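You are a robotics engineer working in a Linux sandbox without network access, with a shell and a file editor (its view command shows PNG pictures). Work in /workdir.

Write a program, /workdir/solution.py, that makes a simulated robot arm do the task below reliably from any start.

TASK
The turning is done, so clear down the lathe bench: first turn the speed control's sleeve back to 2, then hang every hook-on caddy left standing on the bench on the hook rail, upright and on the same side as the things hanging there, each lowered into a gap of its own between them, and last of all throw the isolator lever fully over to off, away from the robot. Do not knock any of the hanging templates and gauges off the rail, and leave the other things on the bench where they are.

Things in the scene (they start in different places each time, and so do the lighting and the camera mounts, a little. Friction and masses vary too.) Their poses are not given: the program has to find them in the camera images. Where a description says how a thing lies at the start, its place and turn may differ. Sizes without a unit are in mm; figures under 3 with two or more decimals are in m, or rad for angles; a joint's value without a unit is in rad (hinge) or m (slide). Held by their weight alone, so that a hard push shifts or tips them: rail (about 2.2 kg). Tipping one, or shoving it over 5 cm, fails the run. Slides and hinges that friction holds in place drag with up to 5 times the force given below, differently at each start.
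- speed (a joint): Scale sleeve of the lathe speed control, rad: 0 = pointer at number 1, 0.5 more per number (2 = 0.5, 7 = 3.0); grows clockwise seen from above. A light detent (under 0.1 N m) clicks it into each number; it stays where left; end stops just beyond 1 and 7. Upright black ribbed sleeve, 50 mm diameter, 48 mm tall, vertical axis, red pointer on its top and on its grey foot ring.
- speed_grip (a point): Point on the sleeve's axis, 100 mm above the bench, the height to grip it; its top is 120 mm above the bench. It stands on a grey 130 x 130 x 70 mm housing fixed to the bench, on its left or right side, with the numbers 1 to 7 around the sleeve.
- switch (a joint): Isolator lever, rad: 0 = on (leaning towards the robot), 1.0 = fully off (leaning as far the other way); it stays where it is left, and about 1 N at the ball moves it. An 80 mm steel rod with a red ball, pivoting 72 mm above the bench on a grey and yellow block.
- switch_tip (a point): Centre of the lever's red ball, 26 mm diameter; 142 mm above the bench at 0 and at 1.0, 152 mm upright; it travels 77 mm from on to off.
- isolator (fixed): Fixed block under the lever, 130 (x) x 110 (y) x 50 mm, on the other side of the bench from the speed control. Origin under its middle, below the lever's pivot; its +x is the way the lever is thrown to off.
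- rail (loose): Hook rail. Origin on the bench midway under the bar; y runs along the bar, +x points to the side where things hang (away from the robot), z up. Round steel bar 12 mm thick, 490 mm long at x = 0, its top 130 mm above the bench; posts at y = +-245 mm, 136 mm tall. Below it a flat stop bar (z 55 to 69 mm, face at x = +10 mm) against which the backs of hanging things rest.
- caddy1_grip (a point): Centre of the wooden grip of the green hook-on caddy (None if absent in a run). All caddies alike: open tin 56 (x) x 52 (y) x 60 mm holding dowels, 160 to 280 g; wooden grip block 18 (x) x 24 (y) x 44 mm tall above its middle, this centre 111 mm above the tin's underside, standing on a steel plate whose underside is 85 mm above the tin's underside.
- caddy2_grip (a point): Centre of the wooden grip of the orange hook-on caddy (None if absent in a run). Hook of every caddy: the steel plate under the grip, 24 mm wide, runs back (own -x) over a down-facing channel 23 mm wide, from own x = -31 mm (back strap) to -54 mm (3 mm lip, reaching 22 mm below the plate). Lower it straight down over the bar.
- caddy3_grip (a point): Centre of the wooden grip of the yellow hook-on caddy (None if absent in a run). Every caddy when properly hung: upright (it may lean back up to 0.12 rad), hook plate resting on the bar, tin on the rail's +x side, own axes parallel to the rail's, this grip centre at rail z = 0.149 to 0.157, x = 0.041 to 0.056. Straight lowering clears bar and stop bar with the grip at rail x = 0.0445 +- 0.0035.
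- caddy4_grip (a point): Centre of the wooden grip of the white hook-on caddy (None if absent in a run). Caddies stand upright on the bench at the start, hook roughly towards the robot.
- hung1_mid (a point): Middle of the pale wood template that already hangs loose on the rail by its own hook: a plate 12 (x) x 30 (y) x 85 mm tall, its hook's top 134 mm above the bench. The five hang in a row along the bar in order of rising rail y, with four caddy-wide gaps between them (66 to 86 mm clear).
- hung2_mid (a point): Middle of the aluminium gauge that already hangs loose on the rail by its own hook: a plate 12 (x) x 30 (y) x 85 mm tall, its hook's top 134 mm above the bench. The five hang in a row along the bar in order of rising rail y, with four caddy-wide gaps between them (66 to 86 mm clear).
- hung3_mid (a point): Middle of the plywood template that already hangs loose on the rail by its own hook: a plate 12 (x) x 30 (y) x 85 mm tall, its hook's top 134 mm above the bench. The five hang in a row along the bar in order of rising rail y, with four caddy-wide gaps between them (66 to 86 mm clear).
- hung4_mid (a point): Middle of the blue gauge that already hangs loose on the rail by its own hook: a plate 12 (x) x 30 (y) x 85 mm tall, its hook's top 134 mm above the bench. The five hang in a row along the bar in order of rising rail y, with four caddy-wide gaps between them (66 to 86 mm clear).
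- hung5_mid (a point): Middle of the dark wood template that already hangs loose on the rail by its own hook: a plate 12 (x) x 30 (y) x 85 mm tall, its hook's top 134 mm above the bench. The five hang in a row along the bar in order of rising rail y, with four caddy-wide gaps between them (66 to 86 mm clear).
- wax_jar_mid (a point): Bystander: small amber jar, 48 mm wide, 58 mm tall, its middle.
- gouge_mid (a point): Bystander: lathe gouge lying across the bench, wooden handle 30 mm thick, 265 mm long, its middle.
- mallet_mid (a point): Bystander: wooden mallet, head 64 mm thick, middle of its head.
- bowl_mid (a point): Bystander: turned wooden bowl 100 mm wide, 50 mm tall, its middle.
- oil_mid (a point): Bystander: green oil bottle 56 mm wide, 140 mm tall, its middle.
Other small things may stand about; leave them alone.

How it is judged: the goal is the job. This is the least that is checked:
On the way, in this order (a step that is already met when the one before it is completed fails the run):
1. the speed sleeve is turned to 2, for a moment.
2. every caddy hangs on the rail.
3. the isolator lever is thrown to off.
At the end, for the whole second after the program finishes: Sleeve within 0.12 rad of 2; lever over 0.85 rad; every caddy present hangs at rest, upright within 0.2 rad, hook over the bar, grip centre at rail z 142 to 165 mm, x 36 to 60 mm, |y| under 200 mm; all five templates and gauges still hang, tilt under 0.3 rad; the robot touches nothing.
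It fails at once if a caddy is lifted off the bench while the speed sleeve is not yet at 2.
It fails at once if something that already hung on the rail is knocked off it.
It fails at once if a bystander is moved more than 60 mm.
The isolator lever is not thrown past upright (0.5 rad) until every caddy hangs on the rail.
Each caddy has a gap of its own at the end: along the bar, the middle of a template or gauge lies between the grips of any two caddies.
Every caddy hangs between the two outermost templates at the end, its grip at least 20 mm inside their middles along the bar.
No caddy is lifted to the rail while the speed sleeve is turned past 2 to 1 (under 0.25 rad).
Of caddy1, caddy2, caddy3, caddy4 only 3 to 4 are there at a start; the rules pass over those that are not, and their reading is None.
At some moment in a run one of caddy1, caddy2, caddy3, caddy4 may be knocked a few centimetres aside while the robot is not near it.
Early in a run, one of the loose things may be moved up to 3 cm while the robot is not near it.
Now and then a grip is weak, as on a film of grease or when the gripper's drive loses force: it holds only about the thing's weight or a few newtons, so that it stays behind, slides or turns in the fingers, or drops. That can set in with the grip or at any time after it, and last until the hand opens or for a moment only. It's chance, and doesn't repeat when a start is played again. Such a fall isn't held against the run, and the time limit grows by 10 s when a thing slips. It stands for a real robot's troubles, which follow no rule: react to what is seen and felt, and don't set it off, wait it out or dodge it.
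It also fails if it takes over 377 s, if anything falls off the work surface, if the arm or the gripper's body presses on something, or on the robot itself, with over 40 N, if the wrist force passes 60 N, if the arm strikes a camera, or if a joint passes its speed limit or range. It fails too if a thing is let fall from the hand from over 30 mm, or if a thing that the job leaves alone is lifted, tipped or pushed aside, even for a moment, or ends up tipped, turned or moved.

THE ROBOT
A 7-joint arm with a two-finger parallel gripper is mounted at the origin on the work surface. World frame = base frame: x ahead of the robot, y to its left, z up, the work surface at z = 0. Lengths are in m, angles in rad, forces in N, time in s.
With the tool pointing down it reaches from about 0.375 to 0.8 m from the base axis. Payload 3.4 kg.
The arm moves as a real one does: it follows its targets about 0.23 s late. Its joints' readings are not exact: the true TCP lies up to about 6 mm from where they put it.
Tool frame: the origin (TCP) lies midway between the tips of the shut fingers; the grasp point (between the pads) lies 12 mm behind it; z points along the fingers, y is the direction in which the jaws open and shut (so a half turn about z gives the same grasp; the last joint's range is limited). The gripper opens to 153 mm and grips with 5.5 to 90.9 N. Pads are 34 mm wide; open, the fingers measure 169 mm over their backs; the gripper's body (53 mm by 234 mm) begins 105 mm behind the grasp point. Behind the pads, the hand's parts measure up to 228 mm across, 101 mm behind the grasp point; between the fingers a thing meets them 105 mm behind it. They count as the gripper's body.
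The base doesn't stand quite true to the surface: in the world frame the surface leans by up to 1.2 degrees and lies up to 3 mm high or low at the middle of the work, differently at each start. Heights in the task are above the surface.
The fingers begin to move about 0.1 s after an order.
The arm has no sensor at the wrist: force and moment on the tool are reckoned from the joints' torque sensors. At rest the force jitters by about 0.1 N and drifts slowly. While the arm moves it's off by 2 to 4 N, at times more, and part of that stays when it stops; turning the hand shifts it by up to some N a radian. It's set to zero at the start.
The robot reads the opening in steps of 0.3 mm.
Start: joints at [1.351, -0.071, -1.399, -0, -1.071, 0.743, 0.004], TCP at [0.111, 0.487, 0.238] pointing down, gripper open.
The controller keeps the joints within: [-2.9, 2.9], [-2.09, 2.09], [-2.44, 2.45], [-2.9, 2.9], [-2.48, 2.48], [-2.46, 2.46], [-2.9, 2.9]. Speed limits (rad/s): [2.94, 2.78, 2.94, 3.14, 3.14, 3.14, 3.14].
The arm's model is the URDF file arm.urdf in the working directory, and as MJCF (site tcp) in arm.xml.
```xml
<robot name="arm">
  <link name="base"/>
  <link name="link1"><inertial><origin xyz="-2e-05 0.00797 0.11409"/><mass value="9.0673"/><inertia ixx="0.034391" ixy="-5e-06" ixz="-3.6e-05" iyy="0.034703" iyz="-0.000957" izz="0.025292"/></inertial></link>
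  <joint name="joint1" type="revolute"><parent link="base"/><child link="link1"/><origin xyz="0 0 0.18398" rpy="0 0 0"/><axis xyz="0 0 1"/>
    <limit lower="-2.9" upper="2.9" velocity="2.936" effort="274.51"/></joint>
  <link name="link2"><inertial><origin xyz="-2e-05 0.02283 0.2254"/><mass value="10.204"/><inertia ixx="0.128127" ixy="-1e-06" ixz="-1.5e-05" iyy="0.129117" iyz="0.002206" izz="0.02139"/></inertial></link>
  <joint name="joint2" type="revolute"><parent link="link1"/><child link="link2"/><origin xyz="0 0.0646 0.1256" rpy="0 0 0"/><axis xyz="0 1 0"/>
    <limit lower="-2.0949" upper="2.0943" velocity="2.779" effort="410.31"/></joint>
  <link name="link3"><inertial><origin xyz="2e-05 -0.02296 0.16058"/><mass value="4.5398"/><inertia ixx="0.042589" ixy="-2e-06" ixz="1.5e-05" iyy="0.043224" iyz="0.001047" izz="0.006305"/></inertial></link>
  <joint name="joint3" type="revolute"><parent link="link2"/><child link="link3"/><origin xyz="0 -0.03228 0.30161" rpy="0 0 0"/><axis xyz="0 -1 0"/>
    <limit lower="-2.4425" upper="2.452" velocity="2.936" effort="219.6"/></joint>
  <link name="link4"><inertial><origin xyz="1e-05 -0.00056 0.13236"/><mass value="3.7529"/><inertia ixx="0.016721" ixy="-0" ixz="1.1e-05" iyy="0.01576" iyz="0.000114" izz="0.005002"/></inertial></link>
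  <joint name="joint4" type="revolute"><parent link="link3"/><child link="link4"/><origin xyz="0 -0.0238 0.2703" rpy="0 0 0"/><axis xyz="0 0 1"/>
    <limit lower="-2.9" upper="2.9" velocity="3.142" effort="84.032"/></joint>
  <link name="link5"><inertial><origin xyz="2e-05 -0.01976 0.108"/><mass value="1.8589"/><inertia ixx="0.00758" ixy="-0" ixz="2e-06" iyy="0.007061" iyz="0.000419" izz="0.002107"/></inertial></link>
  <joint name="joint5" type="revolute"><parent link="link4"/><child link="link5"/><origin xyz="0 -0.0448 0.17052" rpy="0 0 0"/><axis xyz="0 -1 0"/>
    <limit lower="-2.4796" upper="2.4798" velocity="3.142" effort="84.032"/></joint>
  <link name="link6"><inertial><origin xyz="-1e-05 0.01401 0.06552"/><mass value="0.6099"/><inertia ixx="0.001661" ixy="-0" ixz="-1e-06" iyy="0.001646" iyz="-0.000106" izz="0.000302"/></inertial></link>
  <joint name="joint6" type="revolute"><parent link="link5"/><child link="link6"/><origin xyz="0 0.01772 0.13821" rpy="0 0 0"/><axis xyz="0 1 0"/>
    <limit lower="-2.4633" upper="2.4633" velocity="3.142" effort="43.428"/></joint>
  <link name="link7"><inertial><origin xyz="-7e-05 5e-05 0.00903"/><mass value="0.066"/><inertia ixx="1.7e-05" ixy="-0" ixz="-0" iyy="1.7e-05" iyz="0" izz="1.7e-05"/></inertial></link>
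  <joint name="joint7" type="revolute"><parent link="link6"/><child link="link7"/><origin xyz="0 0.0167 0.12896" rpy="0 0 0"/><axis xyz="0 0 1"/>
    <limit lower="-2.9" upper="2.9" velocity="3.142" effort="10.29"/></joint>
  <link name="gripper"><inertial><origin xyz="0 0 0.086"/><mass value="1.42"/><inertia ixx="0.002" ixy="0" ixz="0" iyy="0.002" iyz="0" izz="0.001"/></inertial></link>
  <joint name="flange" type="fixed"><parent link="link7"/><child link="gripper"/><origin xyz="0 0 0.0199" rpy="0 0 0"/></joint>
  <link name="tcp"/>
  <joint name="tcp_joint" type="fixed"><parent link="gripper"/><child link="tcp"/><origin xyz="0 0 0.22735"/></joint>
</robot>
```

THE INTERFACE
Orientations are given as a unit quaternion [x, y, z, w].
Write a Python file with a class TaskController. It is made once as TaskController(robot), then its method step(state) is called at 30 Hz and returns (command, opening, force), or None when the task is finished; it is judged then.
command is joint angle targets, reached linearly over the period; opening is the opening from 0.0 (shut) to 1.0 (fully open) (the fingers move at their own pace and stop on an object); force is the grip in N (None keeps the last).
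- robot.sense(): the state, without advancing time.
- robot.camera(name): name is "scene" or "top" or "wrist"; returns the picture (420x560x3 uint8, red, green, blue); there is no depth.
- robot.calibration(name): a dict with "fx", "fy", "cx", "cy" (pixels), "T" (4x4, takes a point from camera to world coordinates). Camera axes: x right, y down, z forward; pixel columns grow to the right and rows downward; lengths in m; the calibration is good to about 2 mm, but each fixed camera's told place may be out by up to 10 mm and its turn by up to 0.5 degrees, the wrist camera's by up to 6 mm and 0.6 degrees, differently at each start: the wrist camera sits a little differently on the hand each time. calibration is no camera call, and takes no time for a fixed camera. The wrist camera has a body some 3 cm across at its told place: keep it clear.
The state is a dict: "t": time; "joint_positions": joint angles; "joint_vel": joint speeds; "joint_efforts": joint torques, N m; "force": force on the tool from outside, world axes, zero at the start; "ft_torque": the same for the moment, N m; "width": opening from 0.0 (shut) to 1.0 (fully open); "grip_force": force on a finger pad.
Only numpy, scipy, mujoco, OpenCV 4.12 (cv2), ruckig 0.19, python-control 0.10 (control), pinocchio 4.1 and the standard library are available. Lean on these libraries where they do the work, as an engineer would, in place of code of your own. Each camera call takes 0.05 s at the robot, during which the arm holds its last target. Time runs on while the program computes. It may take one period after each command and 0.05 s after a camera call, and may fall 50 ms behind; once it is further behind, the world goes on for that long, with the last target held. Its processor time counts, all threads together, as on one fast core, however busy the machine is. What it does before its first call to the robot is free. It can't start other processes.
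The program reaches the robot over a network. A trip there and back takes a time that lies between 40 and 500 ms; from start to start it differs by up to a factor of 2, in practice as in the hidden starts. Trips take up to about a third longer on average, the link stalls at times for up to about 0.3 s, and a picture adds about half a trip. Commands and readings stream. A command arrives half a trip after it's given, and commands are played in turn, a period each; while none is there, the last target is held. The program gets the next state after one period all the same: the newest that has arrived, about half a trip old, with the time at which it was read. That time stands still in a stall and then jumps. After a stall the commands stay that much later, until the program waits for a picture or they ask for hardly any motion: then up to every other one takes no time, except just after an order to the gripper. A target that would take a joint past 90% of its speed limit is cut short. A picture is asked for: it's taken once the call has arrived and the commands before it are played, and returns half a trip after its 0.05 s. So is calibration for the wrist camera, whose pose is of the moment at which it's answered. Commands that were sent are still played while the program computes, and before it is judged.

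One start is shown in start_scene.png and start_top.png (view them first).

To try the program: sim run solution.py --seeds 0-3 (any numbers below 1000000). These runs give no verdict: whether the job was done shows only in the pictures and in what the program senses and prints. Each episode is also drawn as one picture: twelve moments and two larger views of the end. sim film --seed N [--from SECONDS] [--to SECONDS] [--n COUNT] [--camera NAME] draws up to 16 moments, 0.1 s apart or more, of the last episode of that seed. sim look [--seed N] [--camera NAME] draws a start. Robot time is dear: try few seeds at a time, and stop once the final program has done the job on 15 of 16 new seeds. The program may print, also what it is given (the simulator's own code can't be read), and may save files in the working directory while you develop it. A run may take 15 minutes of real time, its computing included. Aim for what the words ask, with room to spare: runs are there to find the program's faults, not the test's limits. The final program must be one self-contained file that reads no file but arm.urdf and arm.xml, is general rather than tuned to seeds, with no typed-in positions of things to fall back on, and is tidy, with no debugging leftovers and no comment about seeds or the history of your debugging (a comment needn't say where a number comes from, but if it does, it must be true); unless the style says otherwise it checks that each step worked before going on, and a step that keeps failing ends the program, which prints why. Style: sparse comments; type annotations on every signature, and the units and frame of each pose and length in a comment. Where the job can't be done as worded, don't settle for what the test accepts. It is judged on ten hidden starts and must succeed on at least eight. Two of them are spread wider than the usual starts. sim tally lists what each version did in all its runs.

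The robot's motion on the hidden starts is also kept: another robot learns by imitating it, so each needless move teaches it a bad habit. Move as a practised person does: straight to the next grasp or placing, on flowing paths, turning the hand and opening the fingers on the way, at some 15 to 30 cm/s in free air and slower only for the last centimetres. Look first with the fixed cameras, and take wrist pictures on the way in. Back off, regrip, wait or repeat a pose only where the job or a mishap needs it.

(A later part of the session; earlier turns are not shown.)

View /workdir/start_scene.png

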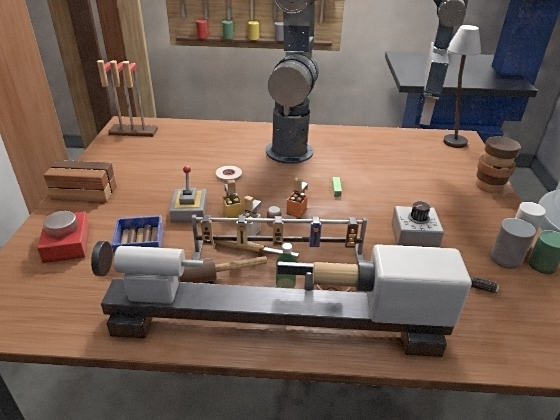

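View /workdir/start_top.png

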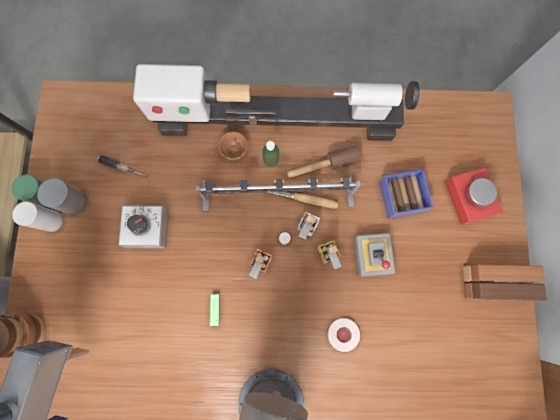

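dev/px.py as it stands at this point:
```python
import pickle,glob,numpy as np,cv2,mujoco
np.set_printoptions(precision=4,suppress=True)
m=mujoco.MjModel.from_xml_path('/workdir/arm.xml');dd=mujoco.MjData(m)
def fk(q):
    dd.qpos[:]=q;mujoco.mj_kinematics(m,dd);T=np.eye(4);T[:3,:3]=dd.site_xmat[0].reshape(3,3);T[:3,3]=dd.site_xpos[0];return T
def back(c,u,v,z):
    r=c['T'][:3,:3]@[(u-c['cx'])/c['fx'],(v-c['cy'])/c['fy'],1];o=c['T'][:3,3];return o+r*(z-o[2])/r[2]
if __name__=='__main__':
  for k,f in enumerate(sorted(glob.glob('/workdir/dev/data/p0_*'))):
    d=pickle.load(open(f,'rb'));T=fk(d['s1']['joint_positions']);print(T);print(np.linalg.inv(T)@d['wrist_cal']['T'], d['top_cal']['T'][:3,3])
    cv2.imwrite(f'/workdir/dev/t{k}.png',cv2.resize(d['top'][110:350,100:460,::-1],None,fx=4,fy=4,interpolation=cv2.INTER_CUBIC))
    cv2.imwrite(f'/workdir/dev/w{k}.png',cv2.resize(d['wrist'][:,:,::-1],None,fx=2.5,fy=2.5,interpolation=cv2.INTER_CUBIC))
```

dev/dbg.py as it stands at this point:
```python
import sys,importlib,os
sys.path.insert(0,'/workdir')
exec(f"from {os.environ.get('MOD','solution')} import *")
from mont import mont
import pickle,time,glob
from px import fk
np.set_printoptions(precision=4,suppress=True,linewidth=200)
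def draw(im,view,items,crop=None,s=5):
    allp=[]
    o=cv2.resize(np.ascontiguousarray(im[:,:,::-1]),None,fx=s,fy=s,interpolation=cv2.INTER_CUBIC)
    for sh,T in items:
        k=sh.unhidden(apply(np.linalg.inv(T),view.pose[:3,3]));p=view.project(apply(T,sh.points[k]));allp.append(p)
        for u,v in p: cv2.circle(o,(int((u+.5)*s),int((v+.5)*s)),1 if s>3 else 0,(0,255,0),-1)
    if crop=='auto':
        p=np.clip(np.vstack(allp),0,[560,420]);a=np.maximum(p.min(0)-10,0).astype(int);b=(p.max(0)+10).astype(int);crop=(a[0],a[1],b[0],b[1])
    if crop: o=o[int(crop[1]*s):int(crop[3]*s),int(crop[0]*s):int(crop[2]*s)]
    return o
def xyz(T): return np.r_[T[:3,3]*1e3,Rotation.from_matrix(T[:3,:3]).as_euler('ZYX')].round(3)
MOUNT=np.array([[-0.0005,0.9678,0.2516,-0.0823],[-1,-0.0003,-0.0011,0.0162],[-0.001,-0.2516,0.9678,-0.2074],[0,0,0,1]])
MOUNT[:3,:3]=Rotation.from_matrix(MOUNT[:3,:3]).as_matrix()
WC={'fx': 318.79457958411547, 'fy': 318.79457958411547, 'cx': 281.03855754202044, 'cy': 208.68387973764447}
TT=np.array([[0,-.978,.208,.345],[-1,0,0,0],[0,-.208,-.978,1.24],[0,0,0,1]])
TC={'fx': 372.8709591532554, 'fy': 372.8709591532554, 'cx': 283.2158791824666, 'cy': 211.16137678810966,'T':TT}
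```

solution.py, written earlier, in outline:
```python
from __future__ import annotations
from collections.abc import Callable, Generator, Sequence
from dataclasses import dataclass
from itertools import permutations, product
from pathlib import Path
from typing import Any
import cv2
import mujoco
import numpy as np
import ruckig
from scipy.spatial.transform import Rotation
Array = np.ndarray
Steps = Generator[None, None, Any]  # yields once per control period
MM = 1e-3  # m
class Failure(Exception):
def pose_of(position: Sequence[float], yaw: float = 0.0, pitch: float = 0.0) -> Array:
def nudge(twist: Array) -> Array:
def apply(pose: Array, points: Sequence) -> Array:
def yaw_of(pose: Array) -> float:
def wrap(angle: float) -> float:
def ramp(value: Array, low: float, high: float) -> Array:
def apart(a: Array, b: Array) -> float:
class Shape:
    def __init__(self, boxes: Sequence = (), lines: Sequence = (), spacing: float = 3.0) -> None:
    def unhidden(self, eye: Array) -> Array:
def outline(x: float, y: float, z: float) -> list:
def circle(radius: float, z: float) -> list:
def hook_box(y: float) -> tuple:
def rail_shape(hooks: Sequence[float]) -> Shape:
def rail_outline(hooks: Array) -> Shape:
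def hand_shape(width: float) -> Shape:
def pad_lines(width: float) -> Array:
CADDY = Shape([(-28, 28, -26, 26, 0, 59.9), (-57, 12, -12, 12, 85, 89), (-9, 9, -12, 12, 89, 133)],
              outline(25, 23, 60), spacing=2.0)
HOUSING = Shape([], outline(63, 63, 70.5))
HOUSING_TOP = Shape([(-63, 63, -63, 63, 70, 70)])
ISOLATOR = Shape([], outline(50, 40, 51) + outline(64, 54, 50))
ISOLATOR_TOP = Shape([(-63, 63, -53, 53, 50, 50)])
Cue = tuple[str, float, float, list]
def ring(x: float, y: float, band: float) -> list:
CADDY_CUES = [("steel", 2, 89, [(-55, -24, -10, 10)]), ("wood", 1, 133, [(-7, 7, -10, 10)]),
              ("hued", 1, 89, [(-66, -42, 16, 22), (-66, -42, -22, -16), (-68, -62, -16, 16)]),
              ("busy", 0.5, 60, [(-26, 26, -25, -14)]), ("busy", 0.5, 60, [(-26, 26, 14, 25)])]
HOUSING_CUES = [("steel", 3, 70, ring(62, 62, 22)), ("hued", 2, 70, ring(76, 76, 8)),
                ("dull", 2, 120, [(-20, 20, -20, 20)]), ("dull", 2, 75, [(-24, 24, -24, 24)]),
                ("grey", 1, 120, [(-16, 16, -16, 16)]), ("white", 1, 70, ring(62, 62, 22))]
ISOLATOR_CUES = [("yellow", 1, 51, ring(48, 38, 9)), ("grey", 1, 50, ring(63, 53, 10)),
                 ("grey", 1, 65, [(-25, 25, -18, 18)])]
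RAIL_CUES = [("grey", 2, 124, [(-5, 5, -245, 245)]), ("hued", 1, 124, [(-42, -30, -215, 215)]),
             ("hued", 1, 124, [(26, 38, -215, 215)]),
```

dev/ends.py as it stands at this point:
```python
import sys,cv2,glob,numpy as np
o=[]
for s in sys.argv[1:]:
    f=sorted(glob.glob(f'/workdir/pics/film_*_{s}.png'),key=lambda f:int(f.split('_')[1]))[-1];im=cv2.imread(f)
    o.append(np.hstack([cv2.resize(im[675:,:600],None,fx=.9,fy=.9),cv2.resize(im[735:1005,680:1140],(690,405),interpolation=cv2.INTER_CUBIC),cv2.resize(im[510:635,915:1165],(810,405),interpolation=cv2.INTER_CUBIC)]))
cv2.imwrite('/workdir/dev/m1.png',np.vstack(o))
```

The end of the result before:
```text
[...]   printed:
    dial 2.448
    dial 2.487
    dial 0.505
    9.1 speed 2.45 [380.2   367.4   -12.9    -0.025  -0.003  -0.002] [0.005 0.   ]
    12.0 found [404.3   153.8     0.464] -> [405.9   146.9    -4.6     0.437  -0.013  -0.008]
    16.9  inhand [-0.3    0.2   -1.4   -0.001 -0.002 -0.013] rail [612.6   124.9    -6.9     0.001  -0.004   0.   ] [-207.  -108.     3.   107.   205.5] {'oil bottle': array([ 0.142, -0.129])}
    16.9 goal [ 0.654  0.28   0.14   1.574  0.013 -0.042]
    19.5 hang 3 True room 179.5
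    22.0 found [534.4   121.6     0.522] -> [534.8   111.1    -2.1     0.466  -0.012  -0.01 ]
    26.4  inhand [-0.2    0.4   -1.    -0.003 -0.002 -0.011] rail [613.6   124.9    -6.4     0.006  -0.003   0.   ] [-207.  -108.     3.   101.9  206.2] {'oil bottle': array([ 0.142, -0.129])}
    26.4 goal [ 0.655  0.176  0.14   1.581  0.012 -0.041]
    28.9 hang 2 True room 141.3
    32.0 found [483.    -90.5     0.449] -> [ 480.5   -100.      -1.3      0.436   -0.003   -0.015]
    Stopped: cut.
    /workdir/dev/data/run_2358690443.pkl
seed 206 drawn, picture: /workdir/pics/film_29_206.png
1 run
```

```bash
cd /workdir/dev && cat > a20.py <<'E'
import pickle,numpy as np,sys,glob
from px import fk
np.set_printoptions(precision=1,suppress=True,linewidth=200)
for f in sorted(glob.glob('data/run_1[2-9]????????.pkl'))+sorted(glob.glob('data/run_2?????????.pkl')):
    d=pickle.load(open(f,'rb'));L=d['log'];o=[]
    for i in range(1,len(L)):
        if L[i]['tag']=='hang' and abs(L[i]['op']-.04)<1e-6 and L[i-1]['op']==0:
            g=L[i]['place'][2];seg=L[i-25:i+14];F=np.array([l['force'] for l in seg]);z=np.array([fk(l['joint_positions'])[2,3]-g for l in seg])*1e3
            base=np.median(F[:12,2]);k=np.flatnonzero(F[:,2]-base>3.5)
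            o.append(f"{z[k[0]]:5.1f}/{(F[:,2]-base).max():2.0f}N" if len(k) else f" none({z[-1]:.1f})")
    print(f[-14:],*o)
E
python a20.py
```

```text
1226477889.pkl   3.9/15N  none(0.6)  none(0.9)
1234767881.pkl  none(0.9)   0.8/ 4N  none(0.9)  none(1.0)
1240275807.pkl  none(0.7)  none(0.7)  none(0.5)   0.6/ 4N
1256804360.pkl  none(0.7)  none(0.6)  none(0.9)  none(1.0)
1339759579.pkl   2.0/ 5N   2.2/11N   1.0/ 6N
1348626088.pkl   2.0/11N  none(0.6)  none(0.6)
1349568252.pkl  none(0.6)  none(0.6)  none(0.6)
1351333013.pkl   0.9/ 9N   3.2/17N   5.7/34N
1734576770.pkl   0.7/ 7N   1.3/ 8N   0.8/ 5N
1744606639.pkl   1.1/ 7N  none(0.7)  none(0.6)  none(0.7)
1973489734.pkl   1.1/ 6N  none(0.7)
2343728011.pkl   2.2/ 8N
2358690443.pkl   4.0/11N   4.0/11N
```

```bash
cd /workdir/dev && cat > a21.py <<'E'
from dbg import *
import solution as S
rng=np.random.default_rng(0)
for f in ['data/run_2343728011.pkl','data/run_2358690443.pkl']:
    d=pickle.load(open(f,'rb'))
    for p in d['pics']:
        if 'hold' not in p: continue
        tool=fk(p['q']);o=[]
        for k in range(14):
            im=np.clip(p['im']+rng.normal(0,2.0*(k>0),p['im'].shape),0,255).astype(np.uint8)
            c=TaskController(None);c.arm.start(dict(joint_positions=p['q'],width=p['w']/.153));c.rail=p['rail']@pose_of(np.r_[rng.normal(0,.001,2),0]);c.hooks=p['hooks'].copy();c.filled=p['filled']
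            c.bench.note(p['rail1'],.001)
            v=View(im,d['cal']['wrist'],tool@p['mount']);v.hide(hand_shape(p['w']),tool)
            h=c.see_rail(v,p['hold0']@pose_of(rng.normal(0,.0003,3)))
            g=c.rail@hung_pose(c.hooks[2:4].mean(),.04)@np.linalg.inv(h)
            o.append([*(g[:3,3]*1e3),xyz(np.linalg.inv(p['hold0'])@h)[2],c.rail[2,3]*1e3])
        print(f,p['t']);print(np.array(o).T.round(1))
d=pickle.load(open('data/run_2343728011.pkl','rb'))
for l in d['log']:
    if 16.3<l['t']<18.3: print(round(l['t'],2),round(l['width']*153,1),round(l['op']*1e3),round(l['grip_force'],1),np.array(l['force']).round(1),l['place'][2].round(4),fk(l['joint_positions'])[:3,3].round(4))
E
python a21.py
```

```text
data/run_2343728011.pkl 15.2167
[[548.6 548.6 548.6 548.6 548.6 548.6 548.7 548.7 548.6 548.6 548.6 548.6 548.6 548.6]
 [181.1 181.3 181.1 181.2 181.3 181.  180.9 180.9 181.2 181.  181.2 181.1 180.9 181.2]
 [144.8 144.8 144.9 145.  144.9 145.7 145.5 145.4 144.9 145.4 144.9 144.9 145.6 144.9]
 [  1.    1.    1.    0.9   1.    0.9   0.9   0.9   0.9   1.    1.    0.9   1.    1. ]
 [  0.5   0.5   0.6   0.6   0.5   1.4   1.2   1.1   0.5   1.2   0.6   0.6   1.3   0.6]]
data/run_2358690443.pkl 16.4667
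[[654.6 654.5 654.6 654.6 654.6 654.6 654.5 654.5 654.5 654.6 654.5 654.5 654.5 654.5]
 [177.8 178.5 178.1 177.9 178.3 178.  178.1 178.5 178.6 178.  178.4 178.  177.9 178.5]
 [140.6 140.3 140.5 140.5 140.5 140.6 140.7 140.4 140.5 140.4 140.6 140.4 140.4 140.4]
 [ -1.4  -1.4  -1.3  -1.3  -1.4  -1.5  -1.6  -1.4  -1.4  -1.3  -1.4  -1.4  -1.4  -1.5]
 [ -6.7  -6.8  -6.7  -6.7  -6.8  -6.7  -6.8  -6.8  -6.8  -6.7  -6.7  -6.8  -6.9  -6.9]]
data/run_2358690443.pkl 25.9333
[[655.4 655.4 655.4 655.4 655.4 655.4 655.4 655.4 655.4 655.5 655.4 655.4 655.4 655.5]
 [175.6 175.8 175.8 175.8 175.7 173.8 175.5 173.6 175.8 173.6 175.6 176.1 176.  173.3]
 [140.4 140.5 140.5 140.5 140.5 140.7 140.4 141.  140.5 141.2 140.5 140.5 140.4 141.4]
 [ -0.9  -1.   -1.1  -1.   -1.   -1.   -0.8  -1.   -0.9  -1.   -1.1  -1.   -0.9  -0.9]
 [ -6.3  -6.3  -6.4  -6.3  -6.3  -6.   -6.3  -5.8  -6.3  -5.6  -6.3  -6.4  -6.3  -5.3]]
16.32 17.9 0 12.0 [ 0.2 -0.3 -1.8] 0.2286 [0.5484 0.1843 0.2626]
16.32 17.9 0 12.0 [ 0.2 -0.1 -1.8] 0.2247 [0.5485 0.1841 0.2626]
16.35 17.9 0 12.0 [ 0.2 -0.5 -1.6] 0.2208 [0.5488 0.1836 0.2623]
16.42 17.9 0 12.0 [ 0.3  0.  -1. ] 0.2168 [0.5493 0.1824 0.2608]
16.46 17.9 0 12.0 [ 0.3 -0.5 -0.9] 0.2129 [0.5494 0.1819 0.259 ]
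16.49 17.9 0 12.0 [-0.1  0.4 -0.7] 0.209 [0.5496 0.1817 0.2568]
16.52 17.9 0 12.0 [-0.3  0.1 -0. ] 0.205 [0.5497 0.1815 0.254 ]
16.56 17.9 0 12.0 [-0.6 -0.5 -1.7] 0.2011 [0.5495 0.1813 0.2507]
16.59 17.9 0 12.0 [-0.8 -0.9 -1.9] 0.1972 [0.5492 0.1812 0.247 ]
16.62 17.9 0 12.0 [-1.3 -1.  -0.8] 0.1932 [0.5489 0.181  0.244 ]
16.65 17.9 0 12.0 [-0.9 -0.6 -1.3] 0.1894 [0.5485 0.1809 0.2401]
16.68 17.9 0 12.0 [-1.2 -1.1 -1.5] 0.1858 [0.5483 0.1808 0.2371]
16.73 17.9 0 12.0 [ 0.4 -0.7 -1.5] 0.1825 [0.5482 0.1808 0.2313]
16.76 17.9 0 12.0 [-0.3 -1.1 -2.6] 0.1797 [0.5483 0.1808 0.2277]
16.77 17.9 0 12.0 [ 0.1 -0.3 -2.4] 0.1774 [0.5484 0.1809 0.2259]
16.81 17.9 0 12.0 [-0.1 -1.4 -1.5] 0.1756 [0.5485 0.1809 0.2224]
16.86 17.9 0 12.0 [ 0.1 -1.1 -1.7] 0.1738 [0.5486 0.181  0.2172]
16.88 17.9 0 12.0 [ 0.8 -0.5 -1.9] 0.1721 [0.5487 0.1811 0.2154]
16.91 17.9 0 12.0 [ 0.2 -0.3 -1.6] 0.1704 [0.5488 0.1811 0.2118]
16.96 17.9 0 12.0 [ 0.3 -0.8 -1.4] 0.1688 [0.5489 0.1812 0.2063]
16.98 17.9 0 12.0 [-0.2 -1.6 -1.6] 0.1671 [0.5489 0.1812 0.2043]
17.01 17.9 0 12.0 [ 0.5 -1.3 -1.3] 0.1655 [0.5489 0.1812 0.2005]
17.04 17.9 0 12.0 [-0.1 -0.7 -0.4] 0.1638 [0.5489 0.1811 0.1967]
17.07 17.9 0 12.0 [-0.2  0.6 -1.3] 0.1622 [0.5487 0.1811 0.1929]
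17.12 17.9 0 12.0 [-0.4 -0.2 -2.2] 0.1605 [0.5485 0.181  0.1876]
17.16 17.9 0 12.0 [ 0.1  0.5 -2.3] 0.1589 [0.5483 0.181  0.1845]
17.19 17.9 0 12.0 [ 0.  -0.8 -2.3] 0.1572 [0.5482 0.1809 0.1817]
17.19 17.9 0 12.0 [ 0.  -0.8 -2.3] 0.1556 [0.5482 0.1809 0.1817]
17.22 17.9 0 12.0 [ 0.  0. -2.] 0.1539 [0.5482 0.1809 0.1798]
17.28 17.9 0 12.0 [ 0.8  0.3 -1.7] 0.1523 [0.5484 0.181  0.1756]
17.32 17.9 0 12.0 [ 1.   0.4 -1.4] 0.1506 [0.5486 0.181  0.1734]
17.36 17.9 0 12.0 [ 0.8  0.  -1.6] 0.149 [0.5488 0.1811 0.1717]
17.39 17.9 0 12.0 [ 0.3 -0.4 -1.6] 0.1475 [0.5489 0.1811 0.17  ]
17.43 17.9 0 12.0 [-0.2 -0.5 -1.4] 0.1462 [0.549  0.1812 0.1684]
17.46 17.9 0 12.0 [ 0.5  0.1 -0.9] 0.1453 [0.5491 0.1812 0.1667]
17.49 17.9 0 12.0 [ 0.4 -0.7 -1.4] 0.1449 [0.5491 0.1812 0.165 ]
17.52 17.9 0 12.0 [ 0.3 -1.2 -1.3] 0.1447 [0.5491 0.1812 0.1633]
17.55 17.9 0 12.0 [ 0.5 -1.6 -1.6] 0.1447 [0.549  0.1812 0.162 ]
17.59 17.9 0 12.0 [ 0.7 -1.4 -1.6] 0.1447 [0.549  0.1812 0.1598]
17.62 17.9 0 12.0 [ 0.1 -1.4 -1.6] 0.1447 [0.5489 0.1811 0.158 ]
17.66 17.9 0 12.0 [ 0.5 -1.4 -1.4] 0.1447 [0.5488 0.1811 0.1563]
17.68 17.9 0 12.0 [ 0.2 -0.9 -1.5] 0.1447 [0.5488 0.1811 0.155 ]
17.72 17.9 0 12.0 [ 0.5 -0.3 -1.7] 0.1447 [0.5487 0.1811 0.1533]
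17.76 17.9 40 12.0 [-0.1  0.2 -2.3] 0.1447 [0.5486 0.1811 0.1513]
17.79 17.9 40 12.0 [-0.4 -0.3 -2.8] 0.1447 [0.5485 0.1811 0.1498]
17.82 17.9 40 12.0 [-0.4 -0.9 -2.8] 0.1447 [0.5484 0.181  0.1485]
17.86 17.9 40 12.0 [ 1.7 -1.5  1.8] 0.1447 [0.5484 0.181  0.1475]
17.89 18.2 40 12.1 [ 0.3 -0.6  5.9] 0.1447 [0.5486 0.1811 0.1469]
17.91 18.2 40 12.2 [-0.  -1.   5.8] 0.1447 [0.5487 0.1811 0.1468]
17.91 18.2 40 12.2 [-0.  -1.   5.8] 0.1447 [0.5487 0.1811 0.1468]
17.91 18.2 40 12.2 [-0.  -1.   5.8] 0.1447 [0.5487 0.1811 0.1468]
17.91 18.2 40 12.2 [-0.  -1.   5.8] 0.1447 [0.5487 0.1811 0.1468]
17.91 18.2 40 12.2 [-0.  -1.   5.8] 0.1447 [0.5487 0.1811 0.1468]
17.91 18.2 40 12.2 [-0.  -1.   5.8] 0.1447 [0.5487 0.1811 0.1468]
17.91 18.2 40 12.2 [-0.  -1.   5.8] 0.1447 [0.5487 0.1811 0.1468]
18.16 34.3 40 0.2 [ 0.3 -1.3 -0.7] 0.1447 [0.5493 0.1813 0.1457]
18.19 37.2 40 0.0 [-0.2 -1.4 -0.2] 0.1449 [0.5491 0.1812 0.1454]
18.23 38.7 40 0.0 [-0.1 -1.3  0.1] 0.1454 [0.5489 0.1812 0.1451]
18.26 39.3 40 0.0 [-0.  -1.5  0.2] 0.1463 [0.5487 0.1811 0.1449]
18.29 39.6 40 0.0 [ 0.1 -1.5  0.2] 0.1478 [0.5486 0.1811 0.1448]
```

```bash
cd /workdir && sim film --seed 204 --from 16.6 --to 18.1 --n 16 --camera wrist; python - <<'E'
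import cv2,numpy as np,glob
def tiles(f,idx):
    im=cv2.imread(f);T=[]
    for i in idx:
        r,c=divmod(i,4);t=im[r*225:(r+1)*225,c*300:(c+1)*300];z=cv2.resize(t[0:170,90:200],None,fx=3.6,fy=3.6,interpolation=cv2.INTER_CUBIC);z[:14,:70]=t[:14,:70];T.append(z)
    return np.hstack(T)
cv2.imwrite('/workdir/dev/m1.png',np.vstack([tiles('/workdir/pics/part_13_204.png',[4,5,6,7,8]),tiles('/workdir/pics/part_15_204.png',[7,9,11,13,15])]))
E
```

View /workdir/dev/m1.png

```text
picture: /workdir/pics/part_15_204.png
```

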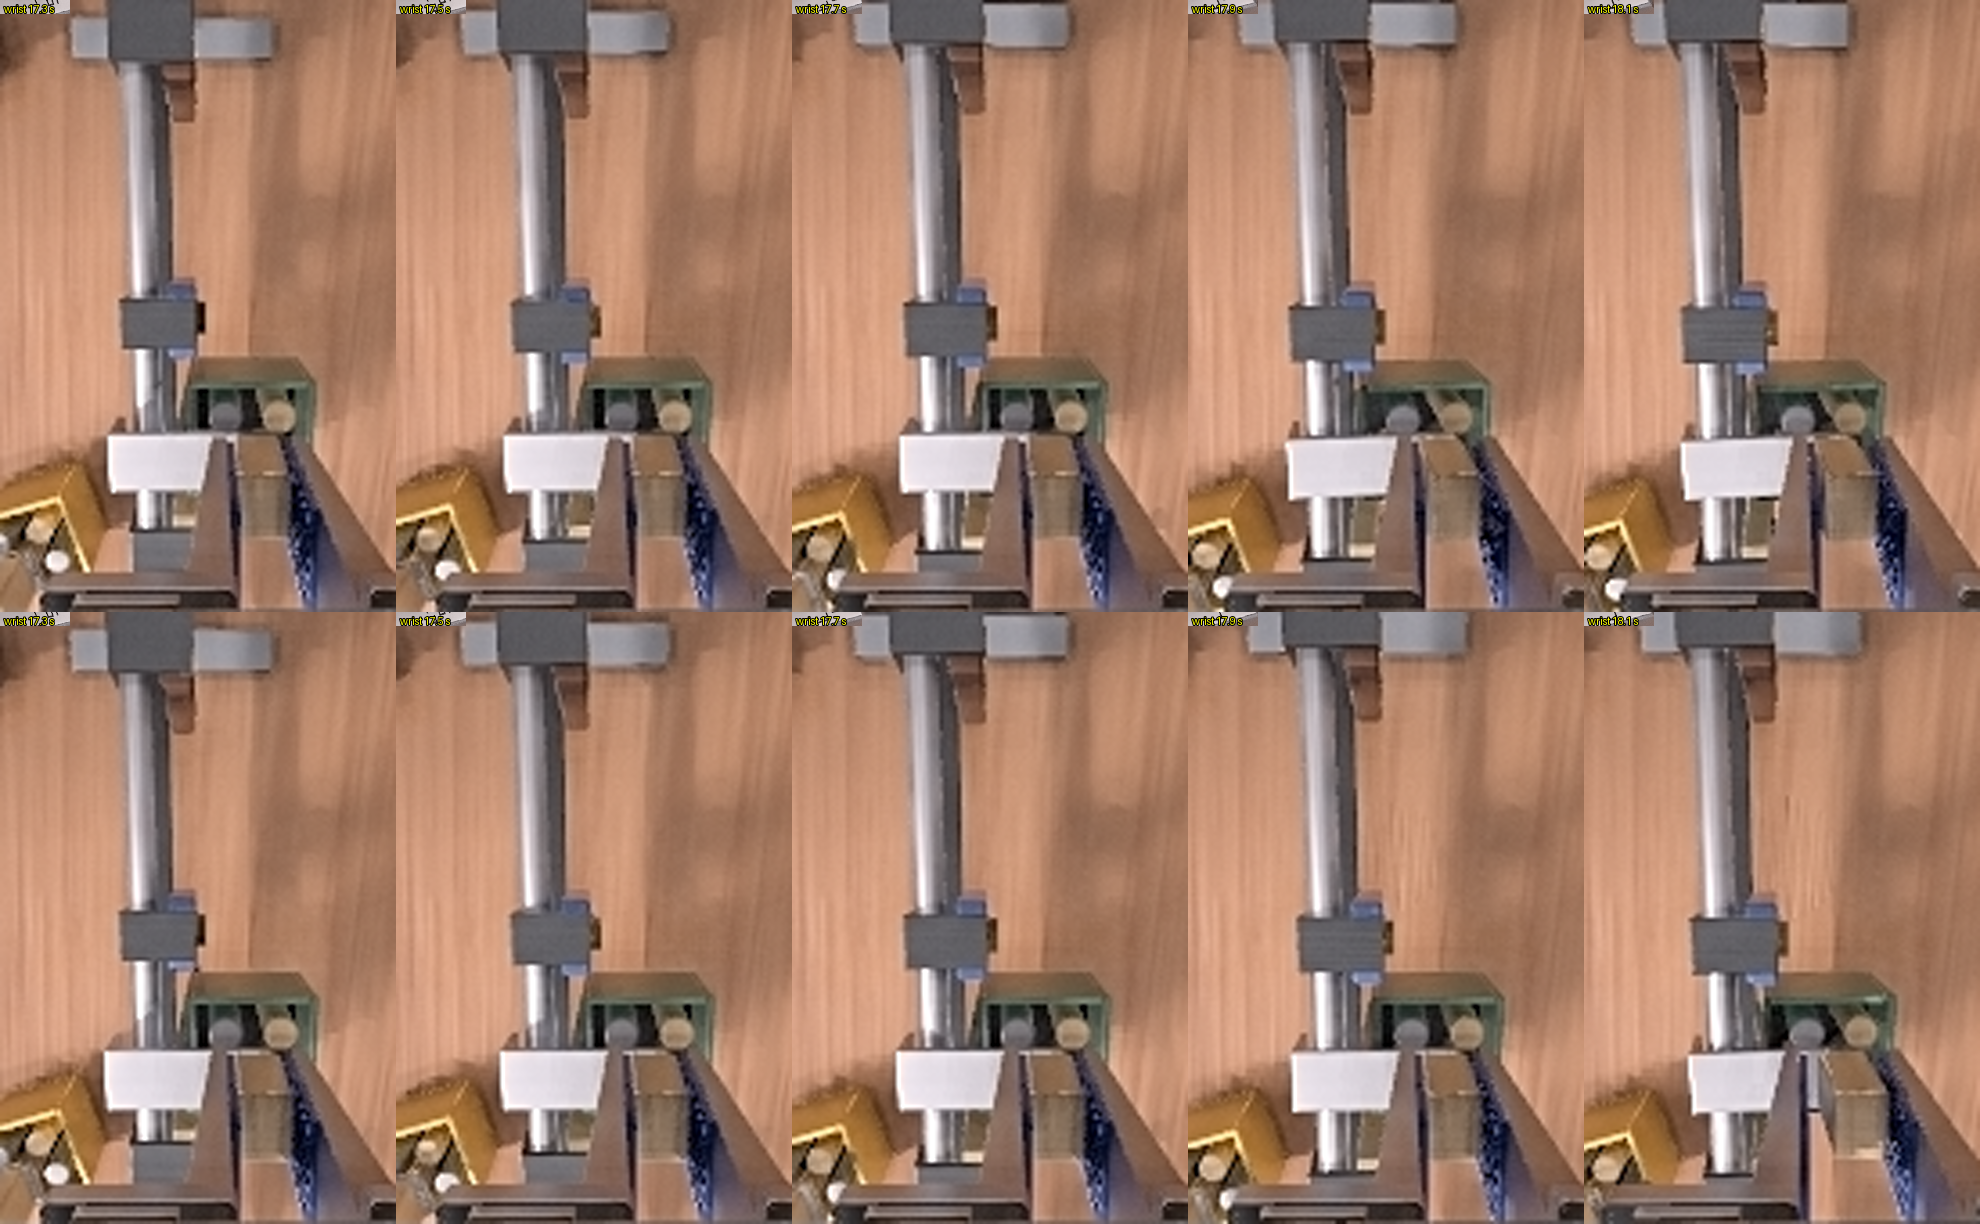

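```bash
cd /workdir && md5sum solution.py; sim run solution.py --seeds 208-211; sim tally | grep "as it stands"; python dev/ends.py 208 209 210 211
```

View /workdir/dev/m1.png

```text
161db525d9a885b3b311852ee0daa0a9  solution.py
seed 208: ran (53.58 s, 1.36 s of it while the program computed)
  peaks (forces smoothed over 0.04 s; joint_speed as a share of its limit): {'wrist_N': 12.63, 'joint_speed': 0.5}
  printed:
    Done: speed at 2, caddies hung, isolator off.
seed 209: ran (56.93 s, 1.57 s of it while the program computed)
  peaks (forces smoothed over 0.04 s; joint_speed as a share of its limit): {'wrist_N': 14.8, 'joint_speed': 0.49}
  printed:
    Done: speed at 2, caddies hung, isolator off.
seed 210: ran (46.98 s, 1.35 s of it while the program computed)
  peaks (forces smoothed over 0.04 s; joint_speed as a share of its limit): {'wrist_N': 29.26, 'joint_speed': 0.49}
  printed:
    Done: speed at 2, caddies hung, isolator off.
seed 211: ran (60.33 s, 1.5 s of it while the program computed)
  peaks (forces smoothed over 0.04 s; joint_speed as a share of its limit): {'wrist_N': 11.56, 'joint_speed': 0.5}
  printed:
    Done: speed at 2, caddies hung, isolator off.
seed 208 drawn, picture: /workdir/pics/film_34_208.png
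seed 209 drawn, picture: /workdir/pics/film_34_209.png
seed 210 drawn, picture: /workdir/pics/film_34_210.png
seed 211 drawn, picture: /workdir/pics/film_34_211.png
4 run
version 8, solution.py as it stands: 12 runs, on seeds 200-211; peak wrist force 52 N, highest fall 27 mm, largest shift of a thing to be left alone 25 mm
```

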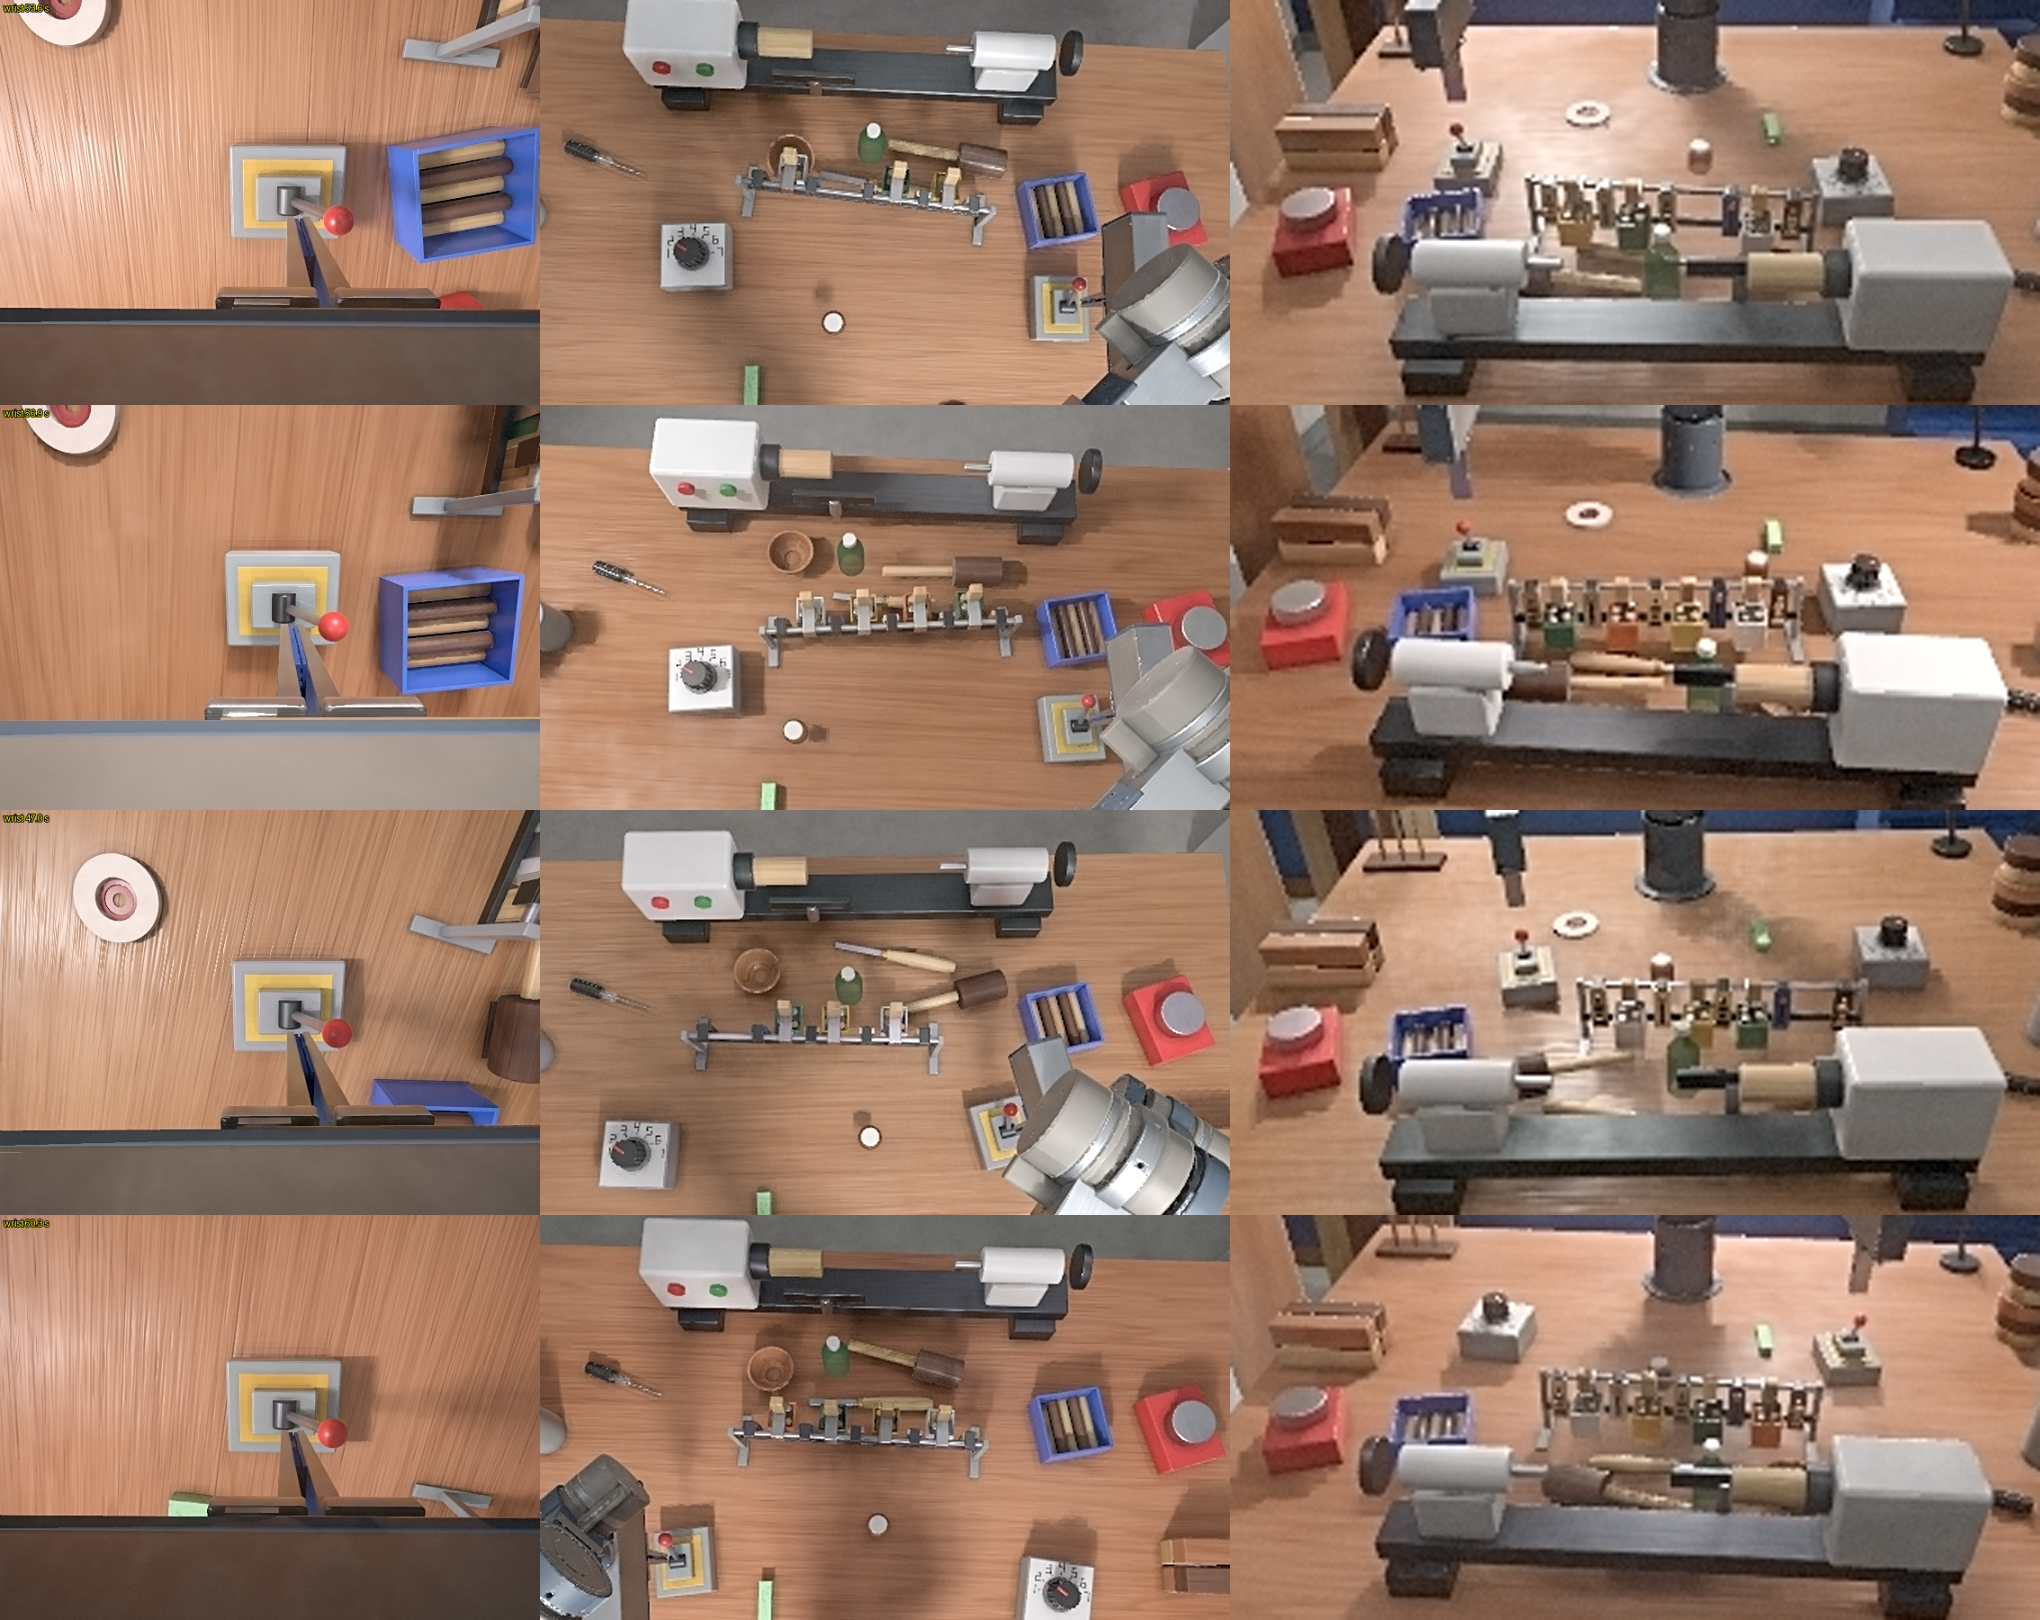

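```bash
cd /workdir && cat > dev/diff.py <<'E'
import sys,cv2,glob,numpy as np,subprocess,re
o=[]
for s in sys.argv[1:]:
    f=sorted(glob.glob(f'/workdir/pics/film_*_{s}.png'),key=lambda f:int(f.split('_')[1]))[-1];b=cv2.imread(f)[675:,600:]
    t=subprocess.run(f'sim film --seed {s} --from 0 --to 0.1 --n 1 --camera top',shell=True,capture_output=True,text=True).stdout
    a=cv2.imread(re.search(r'/\S+png',t)[0]);print(a.shape,b.shape)
    t=subprocess.run(f'sim look --seed {s} --camera top',shell=True,capture_output=True,text=True).stdout
    a=cv2.resize(cv2.imread(re.search(r'/\S+png',t)[0]),b.shape[1::-1],interpolation=cv2.INTER_CUBIC)
    ga,gb=(cv2.cvtColor(x,cv2.COLOR_BGR2GRAY).astype(float) for x in(a,b));gb*=np.median(ga)/np.median(gb)
    im=np.clip(np.dstack([ga,ga,gb])*1.2,0,255).astype(np.uint8)
    im=cv2.resize(im[110:340,140:460],None,fx=3,fy=3,interpolation=cv2.INTER_CUBIC);cv2.putText(im,s,(5,25),0,1,(255,255,255));o.append(im)
while len(o)%2:o.append(o[0]*0)
cv2.imwrite('/workdir/dev/m1.png',np.vstack([np.hstack(o[i:i+2]) for i in range(0,len(o),2)]))
E
python dev/diff.py 208 209 210 211
```

View /workdir/dev/m1.png

```text
(450, 1200, 3) (450, 600, 3)
(450, 1200, 3) (450, 600, 3)
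(450, 1200, 3) (450, 600, 3)
(450, 1200, 3) (450, 600, 3)
```

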